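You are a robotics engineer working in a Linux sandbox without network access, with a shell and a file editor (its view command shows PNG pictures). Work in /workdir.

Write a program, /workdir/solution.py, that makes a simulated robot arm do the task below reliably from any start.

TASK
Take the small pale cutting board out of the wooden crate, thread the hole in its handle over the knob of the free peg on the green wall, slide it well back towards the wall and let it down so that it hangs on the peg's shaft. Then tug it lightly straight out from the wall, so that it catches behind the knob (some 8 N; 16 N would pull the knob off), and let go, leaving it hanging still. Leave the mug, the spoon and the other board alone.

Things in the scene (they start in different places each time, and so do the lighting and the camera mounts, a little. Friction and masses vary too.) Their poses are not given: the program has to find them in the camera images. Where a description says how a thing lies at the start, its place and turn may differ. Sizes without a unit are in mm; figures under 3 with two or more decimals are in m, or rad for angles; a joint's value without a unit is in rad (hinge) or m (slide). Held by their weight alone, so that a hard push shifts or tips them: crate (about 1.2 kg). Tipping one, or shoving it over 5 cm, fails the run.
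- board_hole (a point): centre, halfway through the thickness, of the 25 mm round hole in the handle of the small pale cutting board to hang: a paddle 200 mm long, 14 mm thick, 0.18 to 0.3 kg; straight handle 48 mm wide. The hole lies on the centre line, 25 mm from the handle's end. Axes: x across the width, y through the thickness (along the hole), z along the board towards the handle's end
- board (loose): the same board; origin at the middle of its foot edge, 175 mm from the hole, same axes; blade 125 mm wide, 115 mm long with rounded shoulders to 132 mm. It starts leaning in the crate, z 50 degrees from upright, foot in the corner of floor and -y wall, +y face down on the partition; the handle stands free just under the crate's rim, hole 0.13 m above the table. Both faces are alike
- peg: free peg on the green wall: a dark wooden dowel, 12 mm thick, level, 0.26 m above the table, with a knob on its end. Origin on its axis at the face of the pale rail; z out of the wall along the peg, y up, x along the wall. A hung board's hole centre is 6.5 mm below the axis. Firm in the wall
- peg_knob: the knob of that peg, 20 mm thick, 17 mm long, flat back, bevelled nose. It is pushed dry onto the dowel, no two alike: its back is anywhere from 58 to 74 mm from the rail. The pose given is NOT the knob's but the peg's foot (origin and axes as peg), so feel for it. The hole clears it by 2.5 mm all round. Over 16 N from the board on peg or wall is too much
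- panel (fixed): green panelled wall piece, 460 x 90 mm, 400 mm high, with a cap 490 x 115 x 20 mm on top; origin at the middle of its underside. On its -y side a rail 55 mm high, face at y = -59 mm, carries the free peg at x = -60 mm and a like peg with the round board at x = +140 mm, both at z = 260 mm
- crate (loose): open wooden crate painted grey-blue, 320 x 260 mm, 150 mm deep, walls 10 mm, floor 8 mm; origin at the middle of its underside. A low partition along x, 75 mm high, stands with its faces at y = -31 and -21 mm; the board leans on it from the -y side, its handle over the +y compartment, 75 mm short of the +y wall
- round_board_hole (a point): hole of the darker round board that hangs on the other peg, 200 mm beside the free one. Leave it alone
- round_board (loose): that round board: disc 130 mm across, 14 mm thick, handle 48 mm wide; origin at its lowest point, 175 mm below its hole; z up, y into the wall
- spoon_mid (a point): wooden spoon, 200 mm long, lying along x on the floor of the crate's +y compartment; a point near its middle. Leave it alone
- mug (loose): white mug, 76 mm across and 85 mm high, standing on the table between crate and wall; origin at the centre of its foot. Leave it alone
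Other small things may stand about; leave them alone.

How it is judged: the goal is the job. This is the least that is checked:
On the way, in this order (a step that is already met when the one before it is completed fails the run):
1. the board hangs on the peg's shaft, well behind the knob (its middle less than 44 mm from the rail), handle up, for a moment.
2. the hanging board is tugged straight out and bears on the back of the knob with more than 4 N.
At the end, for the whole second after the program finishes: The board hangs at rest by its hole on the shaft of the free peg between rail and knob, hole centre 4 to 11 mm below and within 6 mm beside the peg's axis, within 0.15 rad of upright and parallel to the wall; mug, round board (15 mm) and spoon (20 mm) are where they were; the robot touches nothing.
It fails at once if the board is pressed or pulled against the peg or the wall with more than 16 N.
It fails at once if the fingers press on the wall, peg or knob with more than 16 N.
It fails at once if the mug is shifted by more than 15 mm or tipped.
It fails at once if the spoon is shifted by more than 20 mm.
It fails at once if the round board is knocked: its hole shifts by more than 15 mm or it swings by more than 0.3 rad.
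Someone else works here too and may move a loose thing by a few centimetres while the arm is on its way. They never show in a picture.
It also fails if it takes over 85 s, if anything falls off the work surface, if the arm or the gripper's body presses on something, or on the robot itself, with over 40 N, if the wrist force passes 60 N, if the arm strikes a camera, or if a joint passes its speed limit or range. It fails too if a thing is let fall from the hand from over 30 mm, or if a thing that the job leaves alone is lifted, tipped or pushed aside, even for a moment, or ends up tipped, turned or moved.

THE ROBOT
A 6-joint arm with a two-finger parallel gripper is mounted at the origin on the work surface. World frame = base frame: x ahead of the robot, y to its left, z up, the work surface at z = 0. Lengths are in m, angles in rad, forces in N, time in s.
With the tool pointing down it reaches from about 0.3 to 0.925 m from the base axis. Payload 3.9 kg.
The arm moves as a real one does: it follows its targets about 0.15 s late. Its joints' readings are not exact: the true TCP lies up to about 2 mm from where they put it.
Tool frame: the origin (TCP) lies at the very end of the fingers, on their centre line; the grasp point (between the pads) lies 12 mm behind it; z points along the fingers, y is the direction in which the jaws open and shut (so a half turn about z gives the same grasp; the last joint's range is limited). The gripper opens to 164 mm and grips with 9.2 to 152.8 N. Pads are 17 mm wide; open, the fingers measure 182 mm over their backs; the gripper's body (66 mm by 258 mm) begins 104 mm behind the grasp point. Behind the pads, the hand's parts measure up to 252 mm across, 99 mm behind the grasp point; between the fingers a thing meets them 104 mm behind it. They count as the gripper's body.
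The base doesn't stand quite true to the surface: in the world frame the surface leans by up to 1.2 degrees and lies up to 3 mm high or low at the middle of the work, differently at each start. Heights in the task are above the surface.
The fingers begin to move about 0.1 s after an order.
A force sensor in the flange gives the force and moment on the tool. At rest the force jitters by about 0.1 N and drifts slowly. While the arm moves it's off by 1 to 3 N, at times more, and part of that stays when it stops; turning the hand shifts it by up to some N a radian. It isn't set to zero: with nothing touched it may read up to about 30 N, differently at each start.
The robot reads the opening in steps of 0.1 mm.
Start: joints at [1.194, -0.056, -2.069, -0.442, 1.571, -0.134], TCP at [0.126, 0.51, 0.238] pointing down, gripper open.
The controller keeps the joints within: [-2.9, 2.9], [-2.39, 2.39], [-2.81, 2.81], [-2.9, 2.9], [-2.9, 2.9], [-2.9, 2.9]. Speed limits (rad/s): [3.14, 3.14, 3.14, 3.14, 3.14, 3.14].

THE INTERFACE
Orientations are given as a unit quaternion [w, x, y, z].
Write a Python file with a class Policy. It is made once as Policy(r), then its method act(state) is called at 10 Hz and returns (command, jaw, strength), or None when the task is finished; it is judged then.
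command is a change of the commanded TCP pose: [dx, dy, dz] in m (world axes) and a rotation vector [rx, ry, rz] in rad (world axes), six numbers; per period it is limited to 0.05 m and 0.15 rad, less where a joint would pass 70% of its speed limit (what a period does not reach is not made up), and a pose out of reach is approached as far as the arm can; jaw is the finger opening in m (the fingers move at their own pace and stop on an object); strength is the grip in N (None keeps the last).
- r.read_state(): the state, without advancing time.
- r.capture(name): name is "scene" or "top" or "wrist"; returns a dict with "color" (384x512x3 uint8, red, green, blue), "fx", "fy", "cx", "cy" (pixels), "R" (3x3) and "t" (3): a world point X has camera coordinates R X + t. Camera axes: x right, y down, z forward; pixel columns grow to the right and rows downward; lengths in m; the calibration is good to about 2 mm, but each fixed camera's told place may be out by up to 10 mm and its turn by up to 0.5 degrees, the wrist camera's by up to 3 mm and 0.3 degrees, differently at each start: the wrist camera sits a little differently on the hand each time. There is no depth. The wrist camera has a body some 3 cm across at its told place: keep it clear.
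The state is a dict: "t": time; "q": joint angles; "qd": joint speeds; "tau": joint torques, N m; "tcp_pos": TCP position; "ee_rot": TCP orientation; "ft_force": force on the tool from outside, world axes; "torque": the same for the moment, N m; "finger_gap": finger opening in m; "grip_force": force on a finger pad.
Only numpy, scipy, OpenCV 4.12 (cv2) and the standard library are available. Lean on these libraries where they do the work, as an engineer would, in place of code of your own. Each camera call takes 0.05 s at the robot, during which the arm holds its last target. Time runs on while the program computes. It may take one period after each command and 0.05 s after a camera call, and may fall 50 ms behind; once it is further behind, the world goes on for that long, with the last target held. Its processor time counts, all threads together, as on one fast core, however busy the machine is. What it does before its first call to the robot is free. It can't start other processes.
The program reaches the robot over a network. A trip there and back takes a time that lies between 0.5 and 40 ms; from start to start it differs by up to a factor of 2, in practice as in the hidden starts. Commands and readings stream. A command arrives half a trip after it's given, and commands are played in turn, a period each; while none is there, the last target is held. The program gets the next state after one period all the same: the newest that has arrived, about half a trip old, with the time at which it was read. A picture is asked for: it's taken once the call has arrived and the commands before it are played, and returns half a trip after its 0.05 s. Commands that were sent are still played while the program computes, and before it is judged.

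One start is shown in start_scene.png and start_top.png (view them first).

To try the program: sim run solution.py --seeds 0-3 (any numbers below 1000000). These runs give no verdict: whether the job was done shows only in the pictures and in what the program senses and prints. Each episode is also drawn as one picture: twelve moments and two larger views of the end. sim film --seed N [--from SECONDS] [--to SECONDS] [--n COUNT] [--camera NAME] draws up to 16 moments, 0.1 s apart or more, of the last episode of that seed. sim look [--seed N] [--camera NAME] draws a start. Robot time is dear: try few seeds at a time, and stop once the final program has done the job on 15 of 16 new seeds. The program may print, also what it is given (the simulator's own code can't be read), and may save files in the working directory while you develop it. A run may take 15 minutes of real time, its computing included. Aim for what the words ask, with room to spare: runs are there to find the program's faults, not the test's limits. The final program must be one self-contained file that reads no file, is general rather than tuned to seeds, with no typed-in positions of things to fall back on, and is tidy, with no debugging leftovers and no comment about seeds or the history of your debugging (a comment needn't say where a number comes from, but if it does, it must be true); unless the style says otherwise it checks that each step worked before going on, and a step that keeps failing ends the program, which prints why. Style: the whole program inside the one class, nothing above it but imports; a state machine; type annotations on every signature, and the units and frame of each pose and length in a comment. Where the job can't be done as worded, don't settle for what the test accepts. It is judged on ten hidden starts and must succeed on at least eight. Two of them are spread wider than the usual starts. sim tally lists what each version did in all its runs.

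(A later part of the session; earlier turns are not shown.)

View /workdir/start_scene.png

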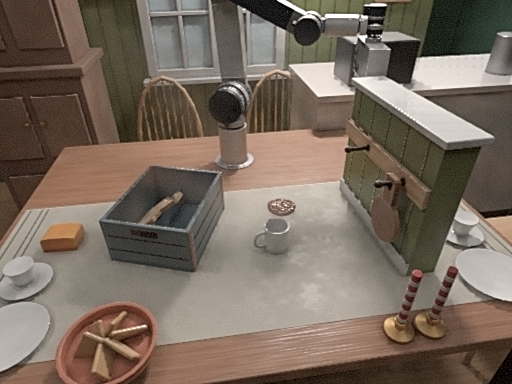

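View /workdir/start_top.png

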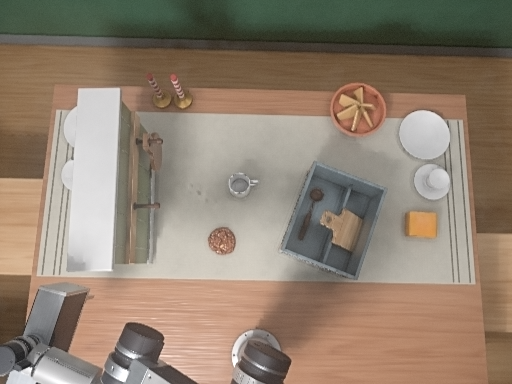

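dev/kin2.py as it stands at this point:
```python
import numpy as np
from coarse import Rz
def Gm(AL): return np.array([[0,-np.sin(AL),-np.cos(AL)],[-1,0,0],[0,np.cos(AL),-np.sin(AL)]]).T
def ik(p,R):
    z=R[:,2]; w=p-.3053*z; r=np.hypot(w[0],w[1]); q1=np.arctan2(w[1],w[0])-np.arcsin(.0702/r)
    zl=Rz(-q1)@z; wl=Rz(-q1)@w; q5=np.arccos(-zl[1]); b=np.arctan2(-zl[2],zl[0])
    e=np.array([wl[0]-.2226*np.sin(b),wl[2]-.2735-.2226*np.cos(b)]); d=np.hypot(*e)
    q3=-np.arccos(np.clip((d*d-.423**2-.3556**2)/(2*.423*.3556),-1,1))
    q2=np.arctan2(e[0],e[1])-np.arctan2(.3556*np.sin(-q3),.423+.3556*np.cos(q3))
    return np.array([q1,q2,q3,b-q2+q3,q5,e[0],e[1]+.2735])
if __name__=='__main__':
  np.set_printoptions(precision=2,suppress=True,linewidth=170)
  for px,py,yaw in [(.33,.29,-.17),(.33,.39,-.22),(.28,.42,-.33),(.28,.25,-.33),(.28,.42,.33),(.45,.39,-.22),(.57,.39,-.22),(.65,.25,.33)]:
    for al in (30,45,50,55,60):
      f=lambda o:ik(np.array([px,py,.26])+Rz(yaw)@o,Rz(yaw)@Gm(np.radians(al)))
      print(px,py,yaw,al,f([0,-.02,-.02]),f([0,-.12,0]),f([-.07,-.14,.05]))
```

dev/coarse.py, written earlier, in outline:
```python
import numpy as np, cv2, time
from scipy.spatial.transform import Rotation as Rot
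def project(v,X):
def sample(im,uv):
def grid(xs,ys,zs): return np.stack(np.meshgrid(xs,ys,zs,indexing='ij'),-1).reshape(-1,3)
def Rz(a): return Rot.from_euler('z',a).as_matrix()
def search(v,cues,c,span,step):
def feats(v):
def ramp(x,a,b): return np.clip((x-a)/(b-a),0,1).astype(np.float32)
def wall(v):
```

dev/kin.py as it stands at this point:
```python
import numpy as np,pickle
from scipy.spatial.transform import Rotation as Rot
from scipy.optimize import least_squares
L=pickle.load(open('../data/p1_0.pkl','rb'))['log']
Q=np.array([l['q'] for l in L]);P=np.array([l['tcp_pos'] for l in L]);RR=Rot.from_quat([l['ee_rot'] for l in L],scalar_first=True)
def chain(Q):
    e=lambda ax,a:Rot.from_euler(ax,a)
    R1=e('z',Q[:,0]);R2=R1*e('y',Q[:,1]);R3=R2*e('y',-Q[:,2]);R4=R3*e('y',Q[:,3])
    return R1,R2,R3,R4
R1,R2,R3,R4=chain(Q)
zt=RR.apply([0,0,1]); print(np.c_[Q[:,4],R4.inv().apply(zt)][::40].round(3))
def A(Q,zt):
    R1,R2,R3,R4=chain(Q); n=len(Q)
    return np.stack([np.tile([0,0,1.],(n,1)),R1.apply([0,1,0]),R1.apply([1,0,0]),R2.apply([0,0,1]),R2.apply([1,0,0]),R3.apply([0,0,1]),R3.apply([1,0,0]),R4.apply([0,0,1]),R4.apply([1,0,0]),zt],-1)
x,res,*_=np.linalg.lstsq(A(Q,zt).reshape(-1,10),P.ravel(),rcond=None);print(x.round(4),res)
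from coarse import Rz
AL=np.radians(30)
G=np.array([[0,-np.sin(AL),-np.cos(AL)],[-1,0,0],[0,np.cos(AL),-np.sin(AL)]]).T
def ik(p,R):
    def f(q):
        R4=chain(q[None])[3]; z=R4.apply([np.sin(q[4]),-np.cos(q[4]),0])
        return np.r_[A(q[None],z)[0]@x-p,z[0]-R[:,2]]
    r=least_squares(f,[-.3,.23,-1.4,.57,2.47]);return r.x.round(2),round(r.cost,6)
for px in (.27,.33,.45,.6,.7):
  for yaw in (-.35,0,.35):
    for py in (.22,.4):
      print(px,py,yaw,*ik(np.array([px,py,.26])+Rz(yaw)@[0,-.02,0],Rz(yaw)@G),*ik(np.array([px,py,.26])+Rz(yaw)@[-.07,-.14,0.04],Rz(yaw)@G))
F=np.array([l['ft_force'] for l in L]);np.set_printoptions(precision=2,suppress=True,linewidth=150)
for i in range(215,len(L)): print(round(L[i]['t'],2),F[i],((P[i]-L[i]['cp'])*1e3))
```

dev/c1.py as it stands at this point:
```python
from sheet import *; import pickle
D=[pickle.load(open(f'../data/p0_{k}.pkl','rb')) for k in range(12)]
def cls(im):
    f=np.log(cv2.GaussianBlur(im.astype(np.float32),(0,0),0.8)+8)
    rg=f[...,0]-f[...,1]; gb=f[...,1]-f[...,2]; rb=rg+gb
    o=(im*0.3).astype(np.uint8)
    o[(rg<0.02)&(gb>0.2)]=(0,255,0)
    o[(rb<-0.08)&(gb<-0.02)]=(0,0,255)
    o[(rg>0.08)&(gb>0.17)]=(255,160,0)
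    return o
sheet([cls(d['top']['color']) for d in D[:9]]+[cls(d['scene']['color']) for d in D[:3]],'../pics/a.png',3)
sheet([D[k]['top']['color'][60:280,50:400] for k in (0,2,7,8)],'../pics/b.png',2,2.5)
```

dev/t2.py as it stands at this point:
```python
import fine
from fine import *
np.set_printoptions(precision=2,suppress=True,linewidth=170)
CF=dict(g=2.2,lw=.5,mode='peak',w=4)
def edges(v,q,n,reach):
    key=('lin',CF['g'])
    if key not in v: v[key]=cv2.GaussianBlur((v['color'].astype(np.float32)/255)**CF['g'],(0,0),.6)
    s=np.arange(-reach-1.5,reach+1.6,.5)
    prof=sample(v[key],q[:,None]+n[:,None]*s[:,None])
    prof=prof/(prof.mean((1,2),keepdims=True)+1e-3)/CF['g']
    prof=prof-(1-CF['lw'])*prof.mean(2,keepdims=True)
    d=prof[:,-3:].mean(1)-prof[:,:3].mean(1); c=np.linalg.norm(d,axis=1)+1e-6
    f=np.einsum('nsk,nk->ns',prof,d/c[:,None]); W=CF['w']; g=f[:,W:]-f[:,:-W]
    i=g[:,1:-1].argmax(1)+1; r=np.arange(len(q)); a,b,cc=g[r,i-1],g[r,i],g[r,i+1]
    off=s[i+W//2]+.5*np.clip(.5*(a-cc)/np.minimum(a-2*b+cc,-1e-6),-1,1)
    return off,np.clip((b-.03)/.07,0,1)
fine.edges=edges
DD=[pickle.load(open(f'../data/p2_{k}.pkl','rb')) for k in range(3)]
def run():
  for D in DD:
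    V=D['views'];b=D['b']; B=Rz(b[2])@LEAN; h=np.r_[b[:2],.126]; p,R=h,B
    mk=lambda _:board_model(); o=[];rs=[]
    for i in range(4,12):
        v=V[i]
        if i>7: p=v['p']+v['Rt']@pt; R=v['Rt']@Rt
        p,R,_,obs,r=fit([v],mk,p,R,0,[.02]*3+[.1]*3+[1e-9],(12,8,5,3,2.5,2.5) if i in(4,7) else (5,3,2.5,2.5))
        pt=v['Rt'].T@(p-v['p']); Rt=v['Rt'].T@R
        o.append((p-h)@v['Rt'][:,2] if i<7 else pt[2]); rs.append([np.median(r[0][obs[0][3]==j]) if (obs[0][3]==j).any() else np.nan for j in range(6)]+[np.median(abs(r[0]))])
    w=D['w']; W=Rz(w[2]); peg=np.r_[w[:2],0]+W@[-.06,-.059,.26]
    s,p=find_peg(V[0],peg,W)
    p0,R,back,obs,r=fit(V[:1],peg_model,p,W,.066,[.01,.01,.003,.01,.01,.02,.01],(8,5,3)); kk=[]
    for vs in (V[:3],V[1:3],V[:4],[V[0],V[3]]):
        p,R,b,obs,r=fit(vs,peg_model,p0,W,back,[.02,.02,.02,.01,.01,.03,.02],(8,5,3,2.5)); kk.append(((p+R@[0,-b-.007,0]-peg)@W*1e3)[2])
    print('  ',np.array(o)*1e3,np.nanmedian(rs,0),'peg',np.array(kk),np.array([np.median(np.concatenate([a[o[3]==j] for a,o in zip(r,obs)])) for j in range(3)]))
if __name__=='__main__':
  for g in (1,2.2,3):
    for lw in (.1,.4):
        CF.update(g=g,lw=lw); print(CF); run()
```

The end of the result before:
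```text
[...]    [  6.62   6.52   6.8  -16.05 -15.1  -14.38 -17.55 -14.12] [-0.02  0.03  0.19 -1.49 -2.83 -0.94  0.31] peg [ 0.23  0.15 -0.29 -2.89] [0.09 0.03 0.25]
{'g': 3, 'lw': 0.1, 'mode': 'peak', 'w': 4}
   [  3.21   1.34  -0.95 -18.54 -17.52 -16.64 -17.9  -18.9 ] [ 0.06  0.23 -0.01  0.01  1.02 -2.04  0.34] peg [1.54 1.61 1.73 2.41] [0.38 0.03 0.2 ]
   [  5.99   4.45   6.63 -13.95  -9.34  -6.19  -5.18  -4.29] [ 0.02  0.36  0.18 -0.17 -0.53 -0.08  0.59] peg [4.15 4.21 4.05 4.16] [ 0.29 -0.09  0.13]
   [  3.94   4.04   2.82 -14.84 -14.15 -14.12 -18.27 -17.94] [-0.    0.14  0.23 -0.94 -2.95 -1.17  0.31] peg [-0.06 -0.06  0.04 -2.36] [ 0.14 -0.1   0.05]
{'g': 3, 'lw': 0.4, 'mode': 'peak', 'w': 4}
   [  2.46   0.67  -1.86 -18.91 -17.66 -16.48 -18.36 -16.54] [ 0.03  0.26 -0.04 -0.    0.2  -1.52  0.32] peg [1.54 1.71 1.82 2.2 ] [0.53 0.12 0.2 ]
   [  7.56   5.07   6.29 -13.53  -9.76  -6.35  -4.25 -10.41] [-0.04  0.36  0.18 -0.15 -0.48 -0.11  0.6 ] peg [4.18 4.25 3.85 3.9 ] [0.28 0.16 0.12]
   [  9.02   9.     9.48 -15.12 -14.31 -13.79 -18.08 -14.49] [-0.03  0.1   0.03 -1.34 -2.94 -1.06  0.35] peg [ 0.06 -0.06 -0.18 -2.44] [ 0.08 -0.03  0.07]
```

```bash
cd /workdir/dev; cat > t3.py <<'E'
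from t2 import *
CF.update(g=2.2,lw=.4)
def line(v,a,b,reach=5):
    a,b=np.array(a,float),np.array(b,float); t=ls(0,1,60); q=a+t[:,None]*(b-a); L=np.linalg.norm(b-a); d=(b-a)/L; n=np.tile([d[1],-d[0]],(60,1))
    off,w=edges(v,q,n,reach); u=(t-.5)*L
    r=least_squares(lambda c:(np.polyval(c,u/100)-off)*w,[0,0,0],loss='cauchy',f_scale=.3)
    c=np.array([v['cx'],v['cy']]); h=(a-c)@n[0]
    print('h',round(h),'curv',r.x[0].round(3),'k1',round(r.x[0]/1e4*375**2/h,4),'mad',np.median(abs(r.fun)).round(2))
V=pickle.load(open('../data/p1_0.pkl','rb'))['views']
line(V[2],(90,42),(450,41)); line(V[3],(40,56),(400,58)); line(V[0],(5,261),(505,261));line(V[4],(40,14),(440,5))
line(DD[0]['views'][5],(40,29),(440,2));line(DD[1]['views'][5],(20,13),(430,22));line(DD[2]['views'][5],(45,22),(465,36))
line(DD[0]['views'][0],(429,5),(403,175));line(DD[1]['views'][5],(443,30),(444,245))
E
python3 t3.py
```

```text
h 145 curv -0.122 k1 -0.0118 mad 0.11
h 129 curv 0.006 k1 0.0007 mad 0.08
h -75 curv -0.024 k1 0.0044 mad 0.13
h 177 curv 0.169 k1 0.0134 mad 0.07
h 171 curv 0.021 k1 0.0018 mad 0.06
h 168 curv 0.049 k1 0.0041 mad 0.1
h 157 curv 0.063 k1 0.0056 mad 0.09
h 149 curv -0.062 k1 -0.0059 mad 0.1
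h 193 curv 0.119 k1 0.0087 mad 0.06
```

```bash
cd /workdir/dev; cat > t4.py <<'E'
from t2 import *
CF.update(g=2.2,lw=.2)
for D in DD:
    V=D['views'];b=D['b']; B=Rz(b[2])@LEAN; h=np.r_[b[:2],.126]; mk=lambda _:board_model()
    p,R,*_=fit([V[7]],mk,h,B,0,[.02]*3+[.1]*3+[1e-9],(12,8,5,3,2.5,2.5))
    def hp(v):
        g=np.log(v['color'][...,0].astype(np.float32)+5); return cv2.GaussianBlur(g,(0,0),.7)-cv2.GaussianBlur(g,(0,0),2.)
    ref=hp(V[7])
    for i in range(8,12):
        im=hp(V[i]); o=[]
        for z,hw,hh in ((-.155,40,12),(-.10,45,12),(-.04,22,9),(-.024,24,5)):
            u,w=project(V[7],p+R@[0,-.007,z]).round().astype(int)
            T=ref[w-hh:w+hh,u-hw:u+hw]; S=im[w-hh-6:w+hh+6,u-hw-6:u+hw+6]
            m=cv2.matchTemplate(cv2.resize(S,None,fx=8,fy=8,interpolation=cv2.INTER_CUBIC),cv2.resize(T,None,fx=8,fy=8,interpolation=cv2.INTER_CUBIC),cv2.TM_CCOEFF_NORMED)
            _,mx,_,l=cv2.minMaxLoc(m); o.append((l[0]/8-6,l[1]/8-6,round(mx,2)))
        print(V[i]['tag'],o)
E
python3 t4.py
```

```text
b4 [(-1.125, 0.875, 0.71), (-2.0, 0.75, 0.98), (0.125, 1.5, 0.99), (0.0, 0.125, 0.99)]
b5 [(-5.5, 1.5, 0.88), (-1.75, 0.75, 0.97), (0.125, 0.875, 0.99), (0.125, 0.125, 0.98)]
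h0 [(-2.625, -6.0, 0.39), (-0.75, 0.0, 0.95), (0.125, 0.125, 0.98), (-0.125, -0.125, 0.9)]
h1 [(5.75, 0.25, 0.38), (-0.375, 0.0, 0.96), (-0.125, -2.125, 0.96), (-0.625, -0.125, 0.86)]
b4 [(6.0, -1.375, 0.2), (-3.375, 0.375, 0.93), (0.125, -1.375, 0.94), (0.0, 0.0, 0.97)]
b5 [(-1.25, 0.75, 0.54), (-5.25, 0.375, 0.92), (0.125, -1.0, 0.94), (0.0, -0.125, 0.95)]
h0 [(6.0, 0.375, 0.52), (0.875, 0.125, 0.94), (0.25, -3.0, 0.92), (-0.25, 0.0, 0.76)]
h1 [(6.0, 0.375, 0.57), (0.875, 0.125, 0.94), (0.375, -5.375, 0.91), (-0.5, 0.0, 0.64)]
b4 [(6.0, 5.25, 0.31), (-1.125, 4.375, 0.86), (0.0, 3.75, 0.95), (0.0, 0.125, 0.98)]
b5 [(-6.0, 6.0, 0.15), (-1.25, 4.375, 0.86), (-0.125, 3.5, 0.95), (0.0, 0.75, 0.94)]
h0 [(-6.0, -6.0, 0.34), (-0.875, -0.25, 0.87), (-0.875, 0.125, 0.69), (-0.375, 1.75, 0.79)]
h1 [(-5.5, -6.0, 0.34), (3.125, 0.0, 0.91), (-0.375, -5.5, 0.73), (-0.125, 2.125, 0.79)]
```

```bash
cd /workdir/dev; cat > t5.py <<'E'
from t2 import *
CF.update(g=2.2,lw=.2)
# back-project edge points into (axial, radial) for the knob
im=np.full((700,1200,3),255,np.uint8)
for D,col in zip(DD,((255,0,0),(0,160,0),(0,0,255))):
    V=D['views'];w=D['w']; W=Rz(w[2]); peg=np.r_[w[:2],0]+W@[-.06,-.059,.26]
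    s,p=find_peg(V[0],peg,W)
    p0,R,back,obs,r=fit(V[:1],peg_model,p,W,.066,[.01,.01,.003,.01,.01,.02,.01],(8,5,3))
    D['pp']=fit(V[:3],peg_model,p0,W,back,[.02,.02,.02,.01,.01,.03,.02],(8,5,3,2.5))[:3]
from scipy.optimize import minimize
def cost(x,show=False):
    b0,r0,kn,kr,cr,ct=x*1e-3; c=[]
    mk=lambda back:dict(solids=[rings([(-back,r0),(-back-b0,.01),(-back-kn,.01),(-back-.017,kr)]),rings([(0,.006),(-back,.006)]),rings([(0,cr),(-ct,cr)])],holes=[])
    for D in DD:
        p,R,b,obs,r=fit(D['views'][:4],mk,*D['pp'],[.02,.02,.02,.01,.01,.03,.02],(2.5,2.5))
        c.append([np.mean(np.minimum(np.abs(np.concatenate([a[o[3]==j] for a,o in zip(r,obs)])),1.5)) for j in range(3)]+[b*1e3])
    if show: print(x,np.mean(c,0)[:3],np.array(c)[:,3])
    return np.mean(c,0)[:3].sum()
for x in ([.01,10,7,7,11,4],[1.5,8.5,7,7,11,4],[2,8,7,6,11,4],[2,8,6,6.5,11,4],[2,8,8,6,11,4],[3,7.5,8,6.5,11,3],[3,7.5,9,6,10.5,4],[1,9,4,7,11,2],[.01,10,3,7,11,3],[.01,10,4,6.5,11,3],[3,7,7,7,10.5,3]): cost(np.array(x,float),True)
E
python3 t5.py; cat > t6.py <<'E'
from kin2 import *
from coarse import LEAN
np.set_printoptions(precision=2,suppress=True,linewidth=170)
G=Gm(np.radians(55))
for x,y,yaw in [(.43,-.05,.45),(.37,-.03,.65),(.37,-.03,-.65),(.37,-.3,-.65),(.37,-.3,.65),(.66,-.3,-.65),(.66,-.3,.65),(.66,0,-.65)]:
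    R=Rz(yaw)@LEAN@G; h=np.array([x,y,.114])
    print(x,y,yaw,ik(h,R),ik(h-R[:,2]*.08+R[:,1]*.065,R)[:5],ik(h+[0,0,.24],R)[:5])
E
python3 t6.py
```

```text
[ 0.01 10.    7.    7.   11.    4.  ] [0.74 0.54 0.52] [57.53 69.11 62.78]
[ 1.5  8.5  7.   7.  11.   4. ] [0.68 0.53 0.51] [57.56 69.1  62.88]
[ 2.  8.  7.  6. 11.  4.] [0.61 0.51 0.51] [58.45 69.53 63.82]
[ 2.   8.   6.   6.5 11.   4. ] [0.66 0.53 0.51] [58.06 69.24 63.45]
[ 2.  8.  8.  6. 11.  4.] [0.6  0.51 0.51] [58.3  69.68 63.3 ]
[ 3.   7.5  8.   6.5 11.   3. ] [0.56 0.51 0.52] [57.78 68.85 62.5 ]
[ 3.   7.5  9.   6.  10.5  4. ] [0.55 0.51 0.56] [58.34 69.46 63.07]
[ 1.  9.  4.  7. 11.  2.] [0.79 0.52 0.57] [57.4  68.98 63.4 ]
[ 0.01 10.    3.    7.   11.    3.  ] [0.87 0.53 0.52] [57.38 68.78 63.56]
[ 0.01 10.    4.    6.5  11.    3.  ] [0.84 0.54 0.52] [57.75 70.27 64.28]
[ 3.   7.   7.   7.  10.5  3. ] [0.59 0.52 0.61] [57.85 69.17 62.84]
0.43 -0.05 0.45 [-0.12  0.03 -2.66 -1.26  1.35  0.17  0.38] [-0.18 -0.48 -2.64 -0.75  1.36] [-0.12 -0.45 -2.13 -0.25  1.35]
0.37 -0.03 0.65 [-0.12 -0.11 -2.84 -1.34  1.38  0.1   0.37] [-0.24 -0.79 -2.74 -0.58  1.41] [-0.12 -0.66 -2.23 -0.18  1.38]
0.37 -0.03 -0.65 [-0.09 -0.14 -2.5  -0.65  1.35  0.19  0.44] [ 0.05 -0.4  -2.37 -0.23  1.37] [-0.09 -0.39 -1.92  0.19  1.35]
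0.37 -0.3 -0.65 [-0.66  0.1  -2.41 -0.94  1.31  0.25  0.41] [-0.61 -0.25 -2.4  -0.57  1.31] [-0.66 -0.24 -1.91 -0.11  1.31]
0.37 -0.3 0.65 [-0.81  0.17 -2.67 -1.52  1.54  0.18  0.35] [-0.98 -0.25 -2.62 -1.06  1.59] [-0.81 -0.41 -2.18 -0.46  1.54]
0.66 -0.3 -0.65 [-0.42  0.58 -1.61 -0.55  1.32  0.52  0.42] [-0.37  0.37 -1.69 -0.41  1.32] [-0.42  0.4  -1.17  0.06  1.32]
0.66 -0.3 0.65 [-0.48  0.54 -1.94 -1.14  1.46  0.44  0.36] [-0.56  0.31 -2.02 -1.    1.48] [-0.48  0.22 -1.61 -0.49  1.46]
0.66 0 -0.65 [-0.01  0.48 -1.7  -0.45  1.36  0.49  0.44] [ 0.07  0.32 -1.68 -0.26  1.38] [-0.01  0.32 -1.23  0.18  1.36]
```

```bash
cd /workdir; cat > solution.py <<'E'
from collections.abc import Callable, Generator
from enum import Enum, auto
from typing import Any, NamedTuple

import cv2
import numpy as np
from scipy.optimize import least_squares
from scipy.spatial.transform import Rotation


class Policy:
    """Hangs the cutting board on the free peg and tugs it against the knob.

    A state machine: each state is a generator that yields one command per period
    and returns the next state.

    Units are m, rad, N and s; lengths in a picture are in pixels (px). A pose is a
    4x4 matrix that maps its own frame into the world frame, unless a comment names
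    another parent. The frames are:
      world  the robot's base, z up
      tool   origin at the TCP, z along the fingers, x towards the wrist camera
      board  origin at the hole's centre, x across, y through the hole (away from
             the hand), z towards the handle's end
      panel  origin under the wall's middle, x along it, y into it, z up
      peg    origin on the peg's axis at the rail's face, with the panel's axes, so
             the peg runs along -y and a hanging board has these axes too
    """

    class State(Enum):
        SURVEY = auto()
        MEASURE_PEG = auto()
        MEASURE_BOARD = auto()
        GRASP = auto()
        LIFT = auto()
        CARRY = auto()
        THREAD = auto()
        HANG = auto()
        TUG = auto()
        LET_GO = auto()
        INSPECT = auto()
        DONE = auto()

    class StepFailed(Exception):
        """A step cannot be made to work; the message says why."""

    class Shape(NamedTuple):
        """A thing as convex parts, each an (n, 3) array of corners in m, own frame."""
        solids: list[np.ndarray]
        bore: list[np.ndarray]  # the two rims of a hole, if there is one

    class Fit(NamedTuple):
        """A shape matched to pictures."""
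        pose: np.ndarray  # the thing in the world frame
        slide: float      # m, shift of the first solid (the knob) along its own -y
        support: float    # share of the outline on a visible edge, in the worst picture

    Steps = Generator[np.ndarray, None, Any]

    PERIOD = 0.1                  # s
    TIME_LIMIT = 83.0             # s
    ATTEMPTS = 4                  # tries of one step before giving up

    # The things, in m unless noted.
    HALF_THICKNESS = 0.007        # board
    HANDLE_WIDTH = 0.048
    LEAN = np.radians(50)         # rad, board from upright in the crate
    LEANING_HOLE_HEIGHT = 0.126   # above the table
    PEG_IN_PANEL = (-0.060, -0.059, 0.260)  # panel frame
    KNOB_BACK = 0.066             # from the rail, middle of its range
    KNOB_LENGTH = 0.017
    HANG_DROP = 0.0065            # hole centre below the peg's axis when hanging
    HANG_OUT = 0.028              # board's middle from the rail when slid back

    # The hand holds the handle by its edges, level with the hole. The steep pitch
    # keeps the elbow within its range when the wall is near the base.
    PITCH = np.radians(55)        # rad, fingers below the board's y axis
    PAD_DEPTH = 0.012             # m, grasp point behind the TCP along tool z
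    JAW_OPEN = 0.164              # m
    JAW_CLEAR = 0.085             # m, round the handle without touching it
    JAW_SHUT = 0.030              # m
    GRIP = 120.0                  # N
    TUG_FORCE = 8.0               # N
    CLEAR_OF_WALL = 0.50          # m, TCP world z that clears the wall's cap
    CLEAR_OF_CRATE = 0.37         # m, hole world z that clears the crate's rim

    def __init__(self, r: Any) -> None:
        cv2.setNumThreads(1)
        self.robot = r
        self.handlers: dict[Policy.State, Callable[[], Policy.Steps]] = {
            self.State.SURVEY: self.survey,
            self.State.MEASURE_PEG: self.measure_peg,
            self.State.MEASURE_BOARD: self.measure_board,
            self.State.GRASP: self.grasp,
            self.State.LIFT: self.lift,
            self.State.CARRY: self.carry,
            self.State.THREAD: self.thread,
            self.State.HANG: self.hang,
            self.State.TUG: self.tug,
            self.State.LET_GO: self.let_go,
            self.State.INSPECT: self.inspect,
        }
        self.state = self.State.SURVEY
        self.steps = self.handlers[self.state]()
        self.failures = dict.fromkeys(self.State, 0)
        self.jaw, self.strength = self.JAW_OPEN, self.GRIP  # m, N, as ordered
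        self.gap = self.JAW_OPEN               # m, finger opening as read
        self.force = np.zeros(3)               # N, world axes, as read
        self.tare = np.zeros(3)                # N, world axes, reading without contact
        self.tool: np.ndarray | None = None    # tool pose as read
        self.target: np.ndarray | None = None  # tool pose that the commands lead to
        self.peg: np.ndarray | None = None     # peg pose
        self.board: np.ndarray | None = None   # board pose where it was last seen free
        self.held: np.ndarray | None = None    # board pose in the tool frame
        self.knob_back = self.KNOB_BACK        # m from the rail
        self.aim = np.zeros(3)                 # m, peg frame, correction found by feel

        sin, cos = np.sin(self.PITCH), np.cos(self.PITCH)
        axes = np.column_stack([(0, -sin, -cos), (-1, 0, 0), (0, cos, -sin)])
        self.grip_pose = np.eye(4)             # tool pose in the board frame
        self.grip_pose[:3, :3] = axes
        self.grip_pose[:3, 3] = self.PAD_DEPTH * axes[:, 2]

        # Board frame: blade, round shoulder, handle and the handle's end.
        self.board_shape = self.Shape(
            [self.box(0.0625, -0.175, -0.060),
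             self.rings([(-0.006, 0.0620), (0.006, 0.0620)], 48) - (0, 0, 0.1055),
             self.box(0.024, -0.070, 0.021),
             self.box(0.018, 0.0, 0.025)],
            [self.rings([(y, 0.0125)], 32) for y in (-0.0065, 0.0065)])

    def act(self, state: dict[str, Any]) -> tuple[np.ndarray, float, float] | None:
        """Runs the current state for one period; None ends the program."""
        self.tool = self.pose(state["tcp_pos"])
        self.tool[:3, :3] = Rotation.from_quat(state["ee_rot"], scalar_first=True).as_matrix()
        self.force, self.gap = np.array(state["ft_force"]), state["finger_gap"]
        if self.target is None:
            self.target = self.tool
        try:
            if state["t"] > self.TIME_LIMIT:
                raise self.StepFailed("out of time")
            while self.state is not self.State.DONE:
                try:
                    return next(self.steps), self.jaw, self.strength
                except StopIteration as end:
                    self.state = end.value
                    if self.state is not self.State.DONE:
                        self.steps = self.handlers[self.state]()
        except self.StepFailed as failure:
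            print(f"Stopped in {self.state.name}: {failure}")
        return None

    def retry(self, reason: str, resume: "Policy.State") -> "Policy.State":
        """Counts a failure of the current state; gives up if it keeps failing."""
        self.failures[self.state] += 1
        if self.failures[self.state] >= self.ATTEMPTS:
            raise self.StepFailed(f"{reason} ({self.ATTEMPTS} tries)")
        print(f"{self.state.name}: {reason}; trying again")
        return resume

    # ------------------------------------------------------------------ states

    def survey(self) -> Steps:
        """Finds wall and board roughly from above, then goes over to the wall."""
        view = self.capture("top")
        wall_score, panel = self.find_wall(view)
        board_score, self.board = self.find_board(view, None)
        if wall_score < 0.6 or board_score < 0.6:
            yield from self.wait(0.5)
            return self.retry("wall or board not seen from above", self.State.SURVEY)
        self.peg = panel @ self.pose(self.PEG_IN_PANEL)

        raised = self.target.copy()
        raised[2, 3] = self.CLEAR_OF_WALL
        yield from self.move(raised, settle=False)
        # The last joint's range needs the half turn to be clockwise: make most of it here.
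        turned = self.pose(turn=(0, 0, -1.7)) @ raised
        turned[:2, 3] = self.transform(self.peg, np.array([0, -0.15, 0]))[:2]
        turned[2, 3] = self.CLEAR_OF_WALL
        yield from self.move(turned, speed=0.4, settle=False)
        return self.State.MEASURE_PEG

    def measure_peg(self) -> Steps:
        """Triangulates peg and knob with the hand turned as it will be to thread.

        The wrist camera's mounting error then cancels between peg and hole.
        """
        yield from self.move(self.peg @ self.pose((0, -0.10, 0.10)) @ self.grip_pose)
        views = [self.capture("wrist")]
        shape = self.peg_shape(self.KNOB_BACK)
        rough = self.fit(views, shape, self.find_peg(views[0]), (8, 5, 3),
                         (0.01, 0.01, 0.003), (0.01, 0.01, 0.02), slide=0.01)
        if rough.support < 0.4:
            return self.retry("the free peg is not seen", self.State.MEASURE_PEG)
        for side in (-0.075, 0.085):  # m along the wall
            yield from self.move(rough.pose @ self.pose((side, -0.09, 0.065)) @ self.grip_pose)
            views.append(self.capture("wrist"))

        back = self.KNOB_BACK + rough.slide
        start = self.peg.copy()
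        start[:3, 3] = rough.pose[:3, 3]
        found = self.fit(views, self.peg_shape(back), start, (8, 5, 3, 2.5),
                         (0.02, 0.02, 0.02), (0.01, 0.01, 0.03), slide=0.02)
        self.knob_back = back + found.slide
        if found.support < 0.5 or abs(self.knob_back - self.KNOB_BACK) > 0.012:
            return self.retry("the views of the peg disagree", self.State.MEASURE_PEG)
        self.peg = found.pose
        yield from self.move(self.peg @ self.pose((0, -0.15, 0.08)) @ self.grip_pose, settle=False)
        return self.State.MEASURE_BOARD

    def measure_board(self) -> Steps:
        """Triangulates the leaning board with the hand turned as it will be to grasp."""
        yield from self.move(self.over_board(0.16))
        self.jaw = self.JAW_OPEN
        view = self.capture("wrist")
        score, guess = self.find_board(view, self.board)
        rough = self.fit([view], self.board_shape, guess, (8, 5, 3), (0.005,) * 3, (0.02, 0.05, 0.05))
        if score < 0.6 or rough.support < 0.4:
            self.board = guess if score >= 0.4 else self.board
            return self.retry("the board is not seen in the crate", self.State.MEASURE_BOARD)
        self.board = rough.pose

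        views = []
        for side in (-0.065, 0.065):  # m across the board
            yield from self.move(self.over_board(0.085, side))
            views.append(self.capture("wrist"))
        found = self.fit(views, self.board_shape, self.board, (5, 3, 2.5), (0.02,) * 3, (0.03, 0.05, 0.05))
        if found.support < 0.55 or self.distance(found.pose, self.board) > 0.012:
            return self.retry("the views of the board disagree", self.State.MEASURE_BOARD)
        self.board = found.pose
        return self.State.GRASP

    def grasp(self) -> Steps:
        """Comes down round the handle, checking that it is still there, and grips it."""
        self.jaw = self.JAW_CLEAR
        yield from self.move(self.over_board(0.045))
        if not self.board_in_place():
            return self.retry("the board has been moved", self.State.MEASURE_BOARD)
        yield from self.zero_force()
        if not (yield from self.move(self.over_board(0), speed=0.05, guard=6.0)):
            problem = "the fingers met something"
        elif not self.board_in_place():
            problem = "the board has been moved"
        else:
            self.held = np.linalg.inv(self.tool) @ self.board
            if (yield from self.grip()):
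                return self.State.LIFT
            problem = "the handle is not between the fingers"
            yield from self.ungrip()
        yield from self.move(self.target @ self.pose((0, 0, -0.06)), speed=0.1, settle=False)
        return self.retry(problem, self.State.MEASURE_BOARD)

    def lift(self) -> Steps:
        """Draws the foot out of its corner and lifts the board clear of the crate."""
        away = self.board[:3, 2] * 0.02 + (0, 0, 0.03)  # m, world axes
        yield from self.move(self.pose(away) @ self.target, speed=0.08)
        self.see_held_board()
        rise = self.CLEAR_OF_CRATE - (self.target @ self.held)[2, 3]
        yield from self.move(self.pose((0, 0, rise)) @ self.target, settle=False)
        return self.State.CARRY

    def carry(self) -> Steps:
        """Turns the board upright and lowers it close to the wall, clear of the mug.

        It stops beside the knob, so that plain green shows through the hole.
        """
        out = self.knob_back + self.KNOB_LENGTH + self.HALF_THICKNESS + 0.014
        height = self.CLEAR_OF_CRATE - self.peg[2, 3]
        yield from self.move(self.hole_at((-0.025, -out - 0.01, height)), settle=False)
        yield from self.move(self.hole_at((-0.025, -out, 0.012)), speed=0.12)
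        self.see_held_board()
        return self.State.THREAD

    def thread(self) -> Steps:
        """Passes the hole over the knob and slides the board back along the shaft."""
        nose = self.knob_back + self.KNOB_LENGTH + self.HALF_THICKNESS  # m from the rail
        start = self.hole_at(self.aim + (0, -nose - 0.005, 0))
        yield from self.move(start, speed=0.05)
        yield from self.move(start)
        yield from self.zero_force()
        while self.hole_in_peg(self.target)[1] < -self.HANG_OUT:
            load = self.load()
            if np.linalg.norm(load) > 4.0:
                break
            behind_knob = -self.hole_in_peg(self.tool)[1] < self.knob_back - self.HALF_THICKNESS
            yield self.nudge((0, (0.02 if behind_knob else 0.006) * self.PERIOD, 0))
        else:
            yield from self.wait(0.4)
            return self.State.HANG

        # The knob's bevel pushes the board the way it has to go.
        yield self.nudge((0, -0.002, 0))
        sideways = load * (1, 0, 1)
        self.aim += 0.002 * sideways / np.linalg.norm(sideways)
        back = self.hole_in_peg(self.target)[1] + nose + 0.005
        yield from self.move(self.pose(-back * self.peg[:3, 1]) @ self.target, speed=0.02)
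        return self.retry("the hole caught on the knob", self.State.THREAD)

    def hang(self) -> Steps:
        """Lets the board down on the shaft, lets it hang by itself, and takes it again."""
        yield from self.zero_force()
        yield from self.move(self.pose(-0.003 * self.peg[:3, 2]) @ self.target, speed=0.01)
        while self.load()[2] < 1.5:
            if self.hole_in_peg(self.tool)[2] < -self.HANG_DROP - 0.005:
                raise self.StepFailed("no shaft felt under the hole")
            yield self.nudge((0, 0, -0.002 * self.PERIOD))
        yield from self.wait(0.6)
        yield from self.ungrip()
        yield from self.wait(1.0)
        if not (yield from self.grip()):
            raise self.StepFailed("the board did not stay on the peg")
        return self.State.TUG

    def tug(self) -> Steps:
        """Pulls the hanging board straight out until it bears on the knob."""
        yield from self.zero_force()
        contact = self.knob_back - self.HALF_THICKNESS  # m from the rail
        firm = 0
        while firm < 6:
            load = self.load()
            out = -self.hole_in_peg(self.target)[1]
            if out > contact + 0.012:
                raise self.StepFailed("the board did not catch behind the knob")
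            fastest = 0.012 if out < contact - 0.005 else 0.002  # m/s
            pull = np.clip(0.0003 * (self.TUG_FORCE - load[1]), -0.003, fastest)
            if load[1] < 2.0:
                pull = fastest
            firm = firm + 1 if load[1] > self.TUG_FORCE - 1.0 else 0
            yield self.nudge((0, -pull * self.PERIOD, 0))
        return self.State.LET_GO

    def let_go(self) -> Steps:
        """Eases the board off the knob, opens the fingers and backs away."""
        yield from self.move(self.pose(0.010 * self.peg[:3, 1]) @ self.target, speed=0.015)
        self.board = self.tool @ self.held
        yield from self.ungrip()
        yield from self.move(self.target @ self.pose((0, 0, -0.06)), speed=0.1)
        return self.State.INSPECT

    def inspect(self) -> Steps:
        """Looks at the hanging board."""
        for _ in range(12):
            self.fit([self.capture("wrist")], self.board_shape, self.board, (5, 3, 2.5), (0.002,) * 3, (0.05,) * 3)
            yield from self.wait(0.1)
        return self.State.DONE

    # ------------------------------------------------------------ hand and arm

    def command(self, goal: np.ndarray) -> np.ndarray:
        """The command that takes the target to a nearby tool pose."""
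        turn = Rotation.from_matrix(goal[:3, :3] @ self.target[:3, :3].T).as_rotvec()
        shift = goal[:3, 3] - self.target[:3, 3]
        self.target = goal
        return np.concatenate([shift, turn])

    def nudge(self, shift: Any) -> np.ndarray:
        """The command for a small shift in m, peg axes."""
        return self.command(self.pose(self.peg[:3, :3] @ shift) @ self.target)

    def wait(self, duration: float) -> Steps:
        """Holds still for a duration in s."""
        for _ in range(round(duration / self.PERIOD)):
            yield np.zeros(6)

    def move(self, goal: np.ndarray, speed: float = 0.3, settle: bool = True,
             guard: float = np.inf) -> Steps:
        """Moves straight to a tool pose at a peak speed in m/s.

        Returns False if it stopped because the contact force passed `guard` N.
        Once settled, the target is set to the pose as read, so the next move
        makes up for the arm's steady offset.
        """
        start = self.target
        turn = Rotation.from_matrix(goal[:3, :3] @ start[:3, :3].T).as_rotvec()
        duration = np.pi / 2 * max(self.distance(goal, start) / speed, np.linalg.norm(turn) / 1.0)
        count = max(3, int(np.ceil(duration / self.PERIOD)))
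        for share in (1 - np.cos(np.linspace(0, np.pi, count + 1)[1:])) / 2:
            if np.linalg.norm(self.force - self.tare) > guard:
                return False
            between = self.pose(turn=share * turn) @ start
            between[:3, 3] = (1 - share) * start[:3, 3] + share * goal[:3, 3]
            yield self.command(between)
        if settle:
            yield from self.wait(0.5)
            if self.distance(self.tool, goal) > 0.02:
                raise self.StepFailed("the arm cannot reach its goal")
            self.target = self.tool
        return True

    def grip(self) -> Steps:
        """Shuts the fingers; returns whether they have the handle."""
        self.jaw = self.JAW_SHUT
        yield from self.wait(1.0)
        return self.holding()

    def ungrip(self) -> Steps:
        """Opens the fingers clear of the handle."""
        self.jaw = self.JAW_CLEAR
        yield from self.wait(0.8)
        if self.gap < self.HANDLE_WIDTH + 0.01:
            raise self.StepFailed("the fingers do not open")

    def holding(self) -> bool:
        """Whether the fingers stand the handle's width apart."""
        return abs(self.gap - self.HANDLE_WIDTH) < 0.005

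    def zero_force(self) -> Steps:
        """Takes the mean reading at rest as no contact."""
        readings = []
        for _ in range(3):
            yield np.zeros(6)
            readings.append(self.force)
        self.tare = np.mean(readings, axis=0)

    def load(self) -> np.ndarray:
        """The contact force on the tool in N, peg axes."""
        return self.peg[:3, :3].T @ (self.force - self.tare)

    def over_board(self, back: float, side: float = 0.0) -> np.ndarray:
        """The tool pose `back` m behind the grasp along tool z and `side` m along tool y."""
        return self.board @ self.grip_pose @ self.pose((0, side, -back))

    def hole_at(self, place: Any) -> np.ndarray:
        """The tool pose that holds the board upright with its hole at `place` (m, peg frame)."""
        return self.peg @ self.pose(place) @ np.linalg.inv(self.held)

    def hole_in_peg(self, tool: np.ndarray) -> np.ndarray:
        """Where a tool pose puts the held board's hole, in m, peg frame."""
        return (np.linalg.inv(self.peg) @ tool @ self.held)[:3, 3]

    # ------------------------------------------------------------------ vision

    def capture(self, camera: str) -> dict[str, Any]:
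        """Takes a picture and adds its linear-light copy, in which blur does not shift edges."""
        view = self.robot.capture(camera)
        linear = cv2.LUT(view["color"], np.linspace(0, 1, 256, dtype=np.float32) ** 2.2)
        return {**view, "linear": cv2.GaussianBlur(linear, (0, 0), 0.6)}

    def board_in_place(self) -> bool:
        """Whether the wrist camera still sees the board where it was measured."""
        seen = self.fit_along_sight(self.board, (3, 2.5))
        return seen.support > 0.5 and self.distance(seen.pose, self.board) < 0.002

    def see_held_board(self) -> None:
        """Measures how the board sits in the hand."""
        seen = self.fit_along_sight(self.tool @ self.held, (8, 5, 3, 2.5))
        if not self.holding() or seen.support < 0.4:
            raise self.StepFailed("the board has slipped from the grasp")
        self.held = np.linalg.inv(self.tool) @ seen.pose

    def fit_along_sight(self, guess: np.ndarray, reaches: tuple[float, ...]) -> "Policy.Fit":
        """Fits the board in a new wrist picture, keeping the hole's triangulated depth.

        One picture tells depth poorly, but it does tell every shift along the board's face.
        """
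        return self.fit([self.capture("wrist")], self.board_shape, guess, reaches,
                        (0.005, 0.00002, 0.005), (0.05, 0.05, 0.05))

    def find_wall(self, view: dict[str, Any]) -> tuple[float, np.ndarray]:
        """Searches the top picture for the wall; returns a score (0 to 1) and the panel pose."""
        warmth, brightness = self.tones(view)
        white = self.ramp(brightness, -0.5, 0.0) * self.ramp(warmth, 0.25, 0.1)
        thin_dark = cv2.morphologyEx(brightness, cv2.MORPH_BLACKHAT, np.ones((9, 9), np.uint8))
        along = np.linspace(-0.22, 0.22, 8)  # all points in m, panel frame
        cues = [(1.0, white, self.grid(1.07 * along, (-0.048, 0, 0.048), 0.42)),      # cap
                (1.0, 1 - white, self.grid(along, -0.045, (0.1, 0.2, 0.36))),         # face
                (1.0, self.ramp(warmth, 0.1, 0.35), self.grid(0.9 * along, -0.055, 0.275)),  # rail
                (0.5, white, self.grid(along[:5], -0.16, 0))]                         # cloth
        _, rough = self.search(view, cues, self.pose((0.6, 0.3, 0)), (0.36, 0.36, 0.7), (0.02, 0.02, 0.07))
        cues += [(0.5, self.ramp(thin_dark, 0, 0.6),
                  self.grid(-0.06, np.linspace(-0.075, -0.125, 6), 0.26)),            # free peg
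                 (0.5, 1 - white, self.grid((-0.22, 0.22), -0.045, (0.1, 0.2, 0.3, 0.36)))]  # ends
        return self.search(view, cues, rough, (0.06, 0.024, 0.1), (0.004, 0.004, 0.0125))

    def find_board(self, view: dict[str, Any], near: np.ndarray | None) -> tuple[float, np.ndarray]:
        """Searches for pale wood on blue, near a board pose or all over the table.

        Returns a score (0 to 1) and the pose of the leaning board.
        """
        warmth, _ = self.tones(view)
        if near is not None:  # close up the crate fills the picture, so there is no grey to go by
            warmth = self.log_colour(view) @ np.float32([1, 0, -1]) - 0.05
        lean = self.pose((0, 0, self.LEANING_HOLE_HEIGHT), (-self.LEAN, 0, 0))
        blade = (-0.125, -0.095, -0.065)  # all points in m, board frame
        wood = np.vstack([self.grid((-0.052, 0, 0.052), -0.007, blade),
                          self.grid((-0.018, 0.018), -0.007, (-0.035, -0.01, 0.015))])
        crate = np.vstack([self.grid((-0.075, 0.075), 0, blade),
                           self.grid((-0.055, -0.035, 0.035, 0.055), 0, (-0.03, 0.01)),
                           self.grid((-0.015, 0.015), 0, 0.045)])
        cues = [(1.0, self.ramp(warmth, 0.0, 0.25), self.transform(lean, wood)),
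                (1.0, self.ramp(warmth, 0.0, -0.15), self.transform(lean, crate))]
        if near is None:
            centre, span, step = self.pose((0.6, -0.1, 0)), (0.36, 0.45, 1.2), (0.015, 0.015, 0.2)
        else:
            heading = np.arctan2(near[1, 0], near[0, 0])
            centre = self.pose((*near[:2, 3], 0), (0, 0, heading))
            span, step = (0.096, 0.096, 0.4), (0.008, 0.008, 0.1)
        _, rough = self.search(view, cues, centre, span, step)
        score, place = self.search(view, cues, rough, 1.4 * np.array(step), 0.2 * np.array(step))
        return score, place @ lean

    def find_peg(self, view: dict[str, Any]) -> np.ndarray:
        """Searches a wrist picture near the rough peg pose; returns a better one."""
        lab = cv2.cvtColor(cv2.GaussianBlur(view["color"], (0, 0), 0.7) / np.float32(255), cv2.COLOR_RGB2Lab)
        red = self.ramp(lab[..., 1], -3, 6)
        dark = self.ramp(cv2.morphologyEx(lab[..., 0], cv2.MORPH_BLACKHAT, np.ones((31, 31), np.uint8)), 0, 20)
        shaft = np.linspace(-0.04, -0.072, 5)  # all points in m, peg frame
        rail = np.array([(-0.015, 0, 0), (-0.011, 0, 0.012), (0, 0, 0.016), (0.011, 0, 0.012), (0.015, 0, 0)])
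        cues = [(1.0, red, self.grid((-0.004, 0.004), shaft, 0)),                       # dowel
                (1.0, 1 - red, self.grid((-0.014, 0.014), shaft, 0)),                   # green beside it
                (1.0, dark, self.grid((-0.008, 0, 0.008), -0.002, (-0.006, 0, 0.006))),  # collar
                (1.0, 1 - dark, rail)]
        return self.search(view, cues, self.peg, (0.045, 0.045, 0), (0.001, 0.001, 1))[1]

    def search(self, view: dict[str, Any], cues: list[tuple[float, np.ndarray, np.ndarray]],
               centre: np.ndarray, span: Any, step: Any) -> tuple[float, np.ndarray]:
        """Tries poses on a grid of x (m), y (m) and turn about z (rad) in the frame `centre`.

        A cue is a weight, a map (0 to 1) of the picture, and the points of the thing
        (m, own frame) where the map should be high. Returns the best score and pose.
        """
        xs, ys, turns = (np.arange(-half, half + 1e-6, pitch) for half, pitch in zip(span, step))
        places = self.transform(centre, self.grid(xs, ys, 0))
        best_score, best = -1.0, centre
        for turn in turns:
            pose = centre @ self.pose(turn=(0, 0, turn))
            scores = np.average(
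                [self.sample(image, self.project(view, places[:, None] + points @ pose[:3, :3].T)).mean(axis=1)
                 for _, image, points in cues], axis=0, weights=[cue[0] for cue in cues])
            if scores.max() > best_score:
                pose[:3, 3] = places[scores.argmax()]
                best_score, best = float(scores.max()), pose
        return best_score, best

    def fit(self, views: list[dict[str, Any]], shape: "Policy.Shape", guess: np.ndarray,
            reaches: tuple[float, ...], shift: Any, turn: Any, slide: float = 1e-9) -> "Policy.Fit":
        """Matches a shape's outline to the edges in wrist pictures, starting at a pose.

        Each round looks for edges within one of `reaches` (px). `shift` (m), `turn`
        (rad) and `slide` (m) say how far the guess may be out, in its own axes.
        """
        doubt = np.concatenate([shift, turn, [slide]])
        change = np.zeros(7)  # in units of `doubt`

        def placed(values: np.ndarray) -> np.ndarray:
            return guess @ self.pose(values[:3] * doubt[:3], values[3:6] * doubt[3:6])

        def misses(values: np.ndarray) -> list[np.ndarray]:
            pose, moved = placed(values), (0, (change[6] - values[6]) * slide, 0)
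            return [np.sum((self.project(view, self.transform(pose, points + np.outer(first, moved)))
                            - edge) * normals, axis=1)
                    for view, (points, first, normals, edge, _) in zip(views, matches)]

        def residuals(values: np.ndarray) -> np.ndarray:
            weighted = [miss * match[4] for miss, match in zip(misses(values), matches)]
            return np.concatenate([*weighted, np.repeat(values / 10, 100)])

        for reach in reaches:
            slid = self.Shape([shape.solids[0] - (0, change[6] * slide, 0), *shape.solids[1:]], shape.bore)
            matches = [self.match_edges(view, slid, placed(change), reach) for view in views]
            solved = least_squares(residuals, change, loss="cauchy", f_scale=reach / 4, max_nfev=10).x
            support = min(np.sum((np.abs(miss) < 1.0) & (match[4] > 0.3)) / max(len(miss), 20)
                          for miss, match in zip(misses(solved), matches))
            change = solved
        return self.Fit(placed(change), float(change[6] * slide), float(support))

    def match_edges(self, view: dict[str, Any], shape: "Policy.Shape", pose: np.ndarray,
                    reach: float) -> tuple[np.ndarray, ...]:
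        """Finds the colour edge across each outline point, within `reach` px.

        Returns what `outline` does, then the edges (px) and their weights (0 to 1).
        """
        points, first, normals = self.outline(view, shape, pose)
        if len(points) == 0:
            return points, first, normals, normals, np.zeros(0)
        pixels = self.project(view, self.transform(pose, points))
        across = np.arange(-reach - 1.5, reach + 1.6, 0.5)  # px
        colours = self.sample(view["linear"], pixels[:, None] + normals[:, None] * across[:, None])
        colours /= colours.mean(axis=(1, 2), keepdims=True) + 1e-3
        colours -= 0.8 * colours.mean(axis=2, keepdims=True)  # hue counts for more than shading
        contrast = colours[:, -3:].mean(axis=1) - colours[:, :3].mean(axis=1)
        contrast /= np.linalg.norm(contrast, axis=1, keepdims=True) + 1e-6
        profile = np.einsum("nsc,nc->ns", colours, contrast)
        slope = profile[:, 4:] - profile[:, :-4]
        peak = slope[:, 1:-1].argmax(axis=1) + 1
        before, top, after = (slope[np.arange(len(peak)), peak + i] for i in (-1, 0, 1))
        between = 0.5 * (before - after) / np.minimum(before - 2 * top + after, -1e-6)
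        offset = across[peak + 2] + 0.5 * np.clip(between, -1, 1)
        return points, first, normals, pixels + normals * offset[:, None], self.ramp(top, 0.06, 0.2)

    def outline(self, view: dict[str, Any], shape: "Policy.Shape",
                pose: np.ndarray) -> tuple[np.ndarray, ...]:
        """Samples the outline that a shape shows to the wrist camera.

        Returns points (m, own frame), whether each lies on the first solid, and the
        outline's unit normals in the picture.
        """
        lowest = view["cy"] + 0.16 * view["fy"]  # px; the gripper's body hides the rows below
        pieces = []
        for parts, sign, spacing in ((shape.solids, 1, 2.5), (shape.bore, -1, 1.0)):
            corners = [self.project(view, self.transform(pose, part)).astype(np.float32) for part in parts]
            orders = [cv2.convexHull(pixels, returnPoints=False)[:, 0] for pixels in corners]
            for index, part in enumerate(parts):
                loop = np.append(orders[index], orders[index][0])
                sides = np.diff(corners[index][loop], axis=0)
                lengths = np.linalg.norm(sides, axis=1)
                ends = np.append(0, np.cumsum(lengths))
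                along = np.arange(spacing / 2, ends[-1], spacing)
                points = np.column_stack([np.interp(along, ends, axis) for axis in part[loop].T])
                side = np.searchsorted(ends, along) - 1
                normals = sides[side, ::-1] * (1, -1) / lengths[side, None]
                pixels = self.project(view, self.transform(pose, points))
                keep = np.all((pixels > 5) & (pixels < (view["color"].shape[1] - 6, lowest)), axis=1)
                for other in set(range(len(parts))) - {index}:
                    hull = corners[other][orders[other]]
                    keep &= [sign * cv2.pointPolygonTest(hull, pixel, True) < -2 for pixel in pixels.tolist()]
                pieces.append((points[keep], np.full(keep.sum(), not pieces), normals[keep]))
        return tuple(np.concatenate(column) for column in zip(*pieces))

    def tones(self, view: dict[str, Any]) -> tuple[np.ndarray, np.ndarray]:
        """Maps of warmth (log red/blue) and brightness (log blue), 0 on the pale grey things."""
        colour = self.log_colour(view)
        level = colour.mean(axis=2)
        grey = (np.ptp(colour, axis=2) < 0.2) & (level > np.median(level))
        if grey.any():
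            colour = colour - np.median(colour[grey], axis=0)
        return colour[..., 0] - colour[..., 2], colour[..., 2].copy()

    @staticmethod
    def log_colour(view: dict[str, Any]) -> np.ndarray:
        """The logarithm of the smoothed picture."""
        return np.log(cv2.GaussianBlur(view["color"].astype(np.float32), (0, 0), 0.8) + 8)

    @staticmethod
    def project(view: dict[str, Any], points: np.ndarray) -> np.ndarray:
        """World points (m) as column and row (px)."""
        seen = points @ np.transpose(view["R"]) + view["t"]
        rays = seen[..., :2] / np.maximum(seen[..., 2:], 1e-3)
        return rays * (view["fx"], view["fy"]) + (view["cx"], view["cy"])

    @staticmethod
    def sample(image: np.ndarray, pixels: np.ndarray) -> np.ndarray:
        """A picture's values at an (n, m, 2) array of columns and rows (px)."""
        return cv2.remap(image, pixels.astype(np.float32), None, cv2.INTER_LINEAR,
                         borderMode=cv2.BORDER_REPLICATE)

    @staticmethod
    def ramp(values: np.ndarray, zero: float, one: float) -> np.ndarray:
        """A soft threshold that goes from 0 at `zero` to 1 at `one`."""
        return np.clip((values - zero) / (one - zero), 0, 1).astype(np.float32)

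    # ---------------------------------------------------------------- geometry

    def peg_shape(self, back: float) -> "Policy.Shape":
        """Knob, dowel and collar in m, peg frame, with the knob's back `back` m from the rail."""
        knob = ((0, 0.0078), (0.0025, 0.010), (0.008, 0.010), (self.KNOB_LENGTH, 0.0062))
        return self.Shape([self.rings([(-back - out, radius) for out, radius in knob], 24),
                           self.rings([(0, 0.006), (-back, 0.006)], 24),
                           self.rings([(0, 0.011), (-0.004, 0.011)], 24)], [])

    def box(self, half_width: float, bottom: float, top: float) -> np.ndarray:
        """Corners of a bevelled slab of the board, in m, board frame."""
        return np.vstack([self.grid((x - half_width, half_width - x),
                                    (y - self.HALF_THICKNESS, self.HALF_THICKNESS - y),
                                    (bottom + z, top - z))
                          for x, y, z in 0.0012 * (1 - np.eye(3))])

    @staticmethod
    def rings(profile: list[tuple[float, float]], count: int) -> np.ndarray:
        """Points on circles about the y axis, each given as (y, radius) in m."""
        angles = np.linspace(0, 2 * np.pi, count, endpoint=False)
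        return np.vstack([np.column_stack([radius * np.cos(angles), np.full(count, y), radius * np.sin(angles)])
                          for y, radius in profile])

    @staticmethod
    def grid(xs: Any, ys: Any, zs: Any) -> np.ndarray:
        """All combinations of the coordinates, as (n, 3) points."""
        return np.stack(np.meshgrid(xs, ys, zs), axis=-1).reshape(-1, 3).astype(float)

    @staticmethod
    def pose(shift: Any = (0, 0, 0), turn: Any = (0, 0, 0)) -> np.ndarray:
        """The pose with this origin (m) and rotation vector (rad) in its parent frame."""
        pose = np.eye(4)
        pose[:3, :3] = Rotation.from_rotvec(turn).as_matrix()
        pose[:3, 3] = shift
        return pose

    @staticmethod
    def transform(pose: np.ndarray, points: np.ndarray) -> np.ndarray:
        """Points (m) taken from a pose's own frame into its parent frame."""
        return points @ pose[:3, :3].T + pose[:3, 3]

    @staticmethod
    def distance(one: np.ndarray, other: np.ndarray) -> float:
        """The distance in m between the origins of two poses."""
        return float(np.linalg.norm(one[:3, 3] - other[:3, 3]))
E
cat > dev/hook.py <<'E'

import pickle, os, time
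_Base=Policy
class Policy(_Base):
    def __init__(s,r):
        super().__init__(r); s.L=[]; s.Vs=[]; s.Fs=[]; s.last=None; s.t=0; np.set_printoptions(precision=2,suppress=True,linewidth=170)
    def capture(s,c):
        v=super().capture(c); s.Vs.append(dict({k:x for k,x in v.items() if k!='linear'},tool=s.tool,state=s.state.name,cam=c,time=s.t)); return v
    def fit(s,views,shape,guess,*a,**k):
        f=super().fit(views,shape,guess,*a,**k); d=np.linalg.inv(guess)@f.pose
        s.Fs.append(dict(state=s.state.name,nv=len(s.Vs),n=len(views),guess=guess,pose=f.pose,slide=f.slide,support=f.support,t=s.t))
        if VERBOSE: print(f'  fit {s.state.name} t={s.t:.1f} sup {f.support:.2f} d',d[:3,3]*1e3,np.degrees(Rotation.from_matrix(d[:3,:3]).as_rotvec()),round(f.slide*1e3,1))
        return f
    def act(s,st):
        s.t=st['t']; o=super().act(st)
        rec=dict(st,state=s.state.name,jaw=s.jaw)
        if s.held is not None: rec.update(hole=s.hole_in_peg(s.tool),holet=s.hole_in_peg(s.target),load=s.load())
        s.L.append(rec)
        if s.state!=s.last and VERBOSE: print(f'{s.t:.1f} {s.state.name}',rec.get('hole',np.zeros(3))*1e3,round(s.gap*1e3,1))
        s.last=s.state
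        if o is None:
            name=f'/workdir/data/r_{s.Vs[0]["t"][0]:.4f}_{int(time.time())%100000}.pkl'; print(name,'knob',round(s.knob_back*1e3,1),'peg',s.peg[:3,3])
            pickle.dump(dict(L=s.L,V=s.Vs,F=s.Fs,peg=s.peg,knob=s.knob_back,held=s.held),open(name,'wb'))
        return o
VERBOSE=True
E
cat > dev/off.py <<'E'
import sys,pickle,time; sys.path.insert(0,'..')
from solution import *
np.set_printoptions(precision=3,suppress=True,linewidth=170)
class R:
    def capture(s,n): return s.v
r=R(); P=Policy(r)
def prep(v): r.v=v; return P.capture('x')
if __name__=='__main__':
  for k in range(12):
    v=prep(pickle.load(open(f'../data/p0_{k}.pkl','rb'))['top']); a,w=P.find_wall(v); b,h=P.find_board(v,None); print(round(a,2),w[:2,3],round(b,2),h[:2,3])
  for k in range(3):
    D=pickle.load(open(f'../data/p2_{k}.pkl','rb')); V=[prep(v) for v in D['views']]; w=D['w']; b=D['b']
    P.peg=P.pose((*w[:2],0),(0,0,w[2]))@P.pose(P.PEG_IN_PANEL); t=time.process_time()
    f=P.fit(V[:1],P.peg_shape(.066),P.find_peg(V[0]),(8,5,3),(0.01, 0.01, 0.003), (0.01, 0.01, 0.02), slide=0.01)
    g=P.fit(V[:3],P.peg_shape(.066+f.slide),f.pose,(8,5,3,2.5),(0.02,)*3, (0.01, 0.01, 0.03), slide=0.02)
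    print(f.support,g.support,f.slide,g.slide,(np.linalg.inv(P.peg)@g.pose)[:3,3]*1e3,time.process_time()-t)
    s,h=P.find_board(V[4],P.pose((b[0]+.03,b[1]-.03,0),(0,0,b[2]+.1))); f=P.fit([V[4]],P.board_shape,h,(8,5,3),(0.005,) * 3, (0.02, 0.05, 0.05)); print(s,f.support,(f.pose-h)[:3,3]*1e3,f.pose[:3,3]-[*b[:2],.126])
E
cd dev; python3 off.py
```

```text
0.93 [0.589 0.402] 0.93 [ 0.594 -0.138]
0.85 [0.4   0.339] 0.92 [ 0.453 -0.151]
0.81 [0.621 0.348] 0.94 [ 0.522 -0.219]
0.94 [0.516 0.372] 0.91 [ 0.483 -0.112]
0.94 [0.559 0.356] 0.96 [ 0.479 -0.046]
0.81 [0.636 0.36 ] 0.94 [ 0.463 -0.231]
0.96 [0.528 0.439] 0.9 [ 0.516 -0.069]
0.9 [0.508 0.435] 0.8 [ 0.446 -0.09 ]
0.84 [0.42 0.4 ] 0.88 [ 0.477 -0.249]
0.92 [0.465 0.333] 0.96 [ 0.431 -0.237]
0.87 [0.608 0.324] 0.88 [ 0.477 -0.163]
0.93 [0.536 0.359] 0.92 [ 0.54  -0.253]
0.8833333333333333 0.7538461538461538 -0.007353316220354355 -0.0005648110687886672 [7.47  3.127 1.547] 0.2963174500000001
0.917619913816452 0.7638190954773869 [ 0.445  7.892 -1.751] [ 0.005  0.004 -0.002]
0.8405797101449275 0.6842105263157895 0.005796260387316215 -0.001309705246746588 [-5.785  1.429  4.148] 0.16309105600000073
0.9715205132961273 0.7614213197969543 [ 2.995  6.334 -7.457] [-0.004  0.007 -0.007]
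0.8225806451612904 0.6865671641791045 -0.004042224392315391 -0.0001731723820207243 [ 0.537  7.653 -0.47 ] 0.16056540800000008
0.9796541333198547 0.868020304568528 [ 2.122  7.293 -5.307] [ 0.005  0.015 -0.005]
```

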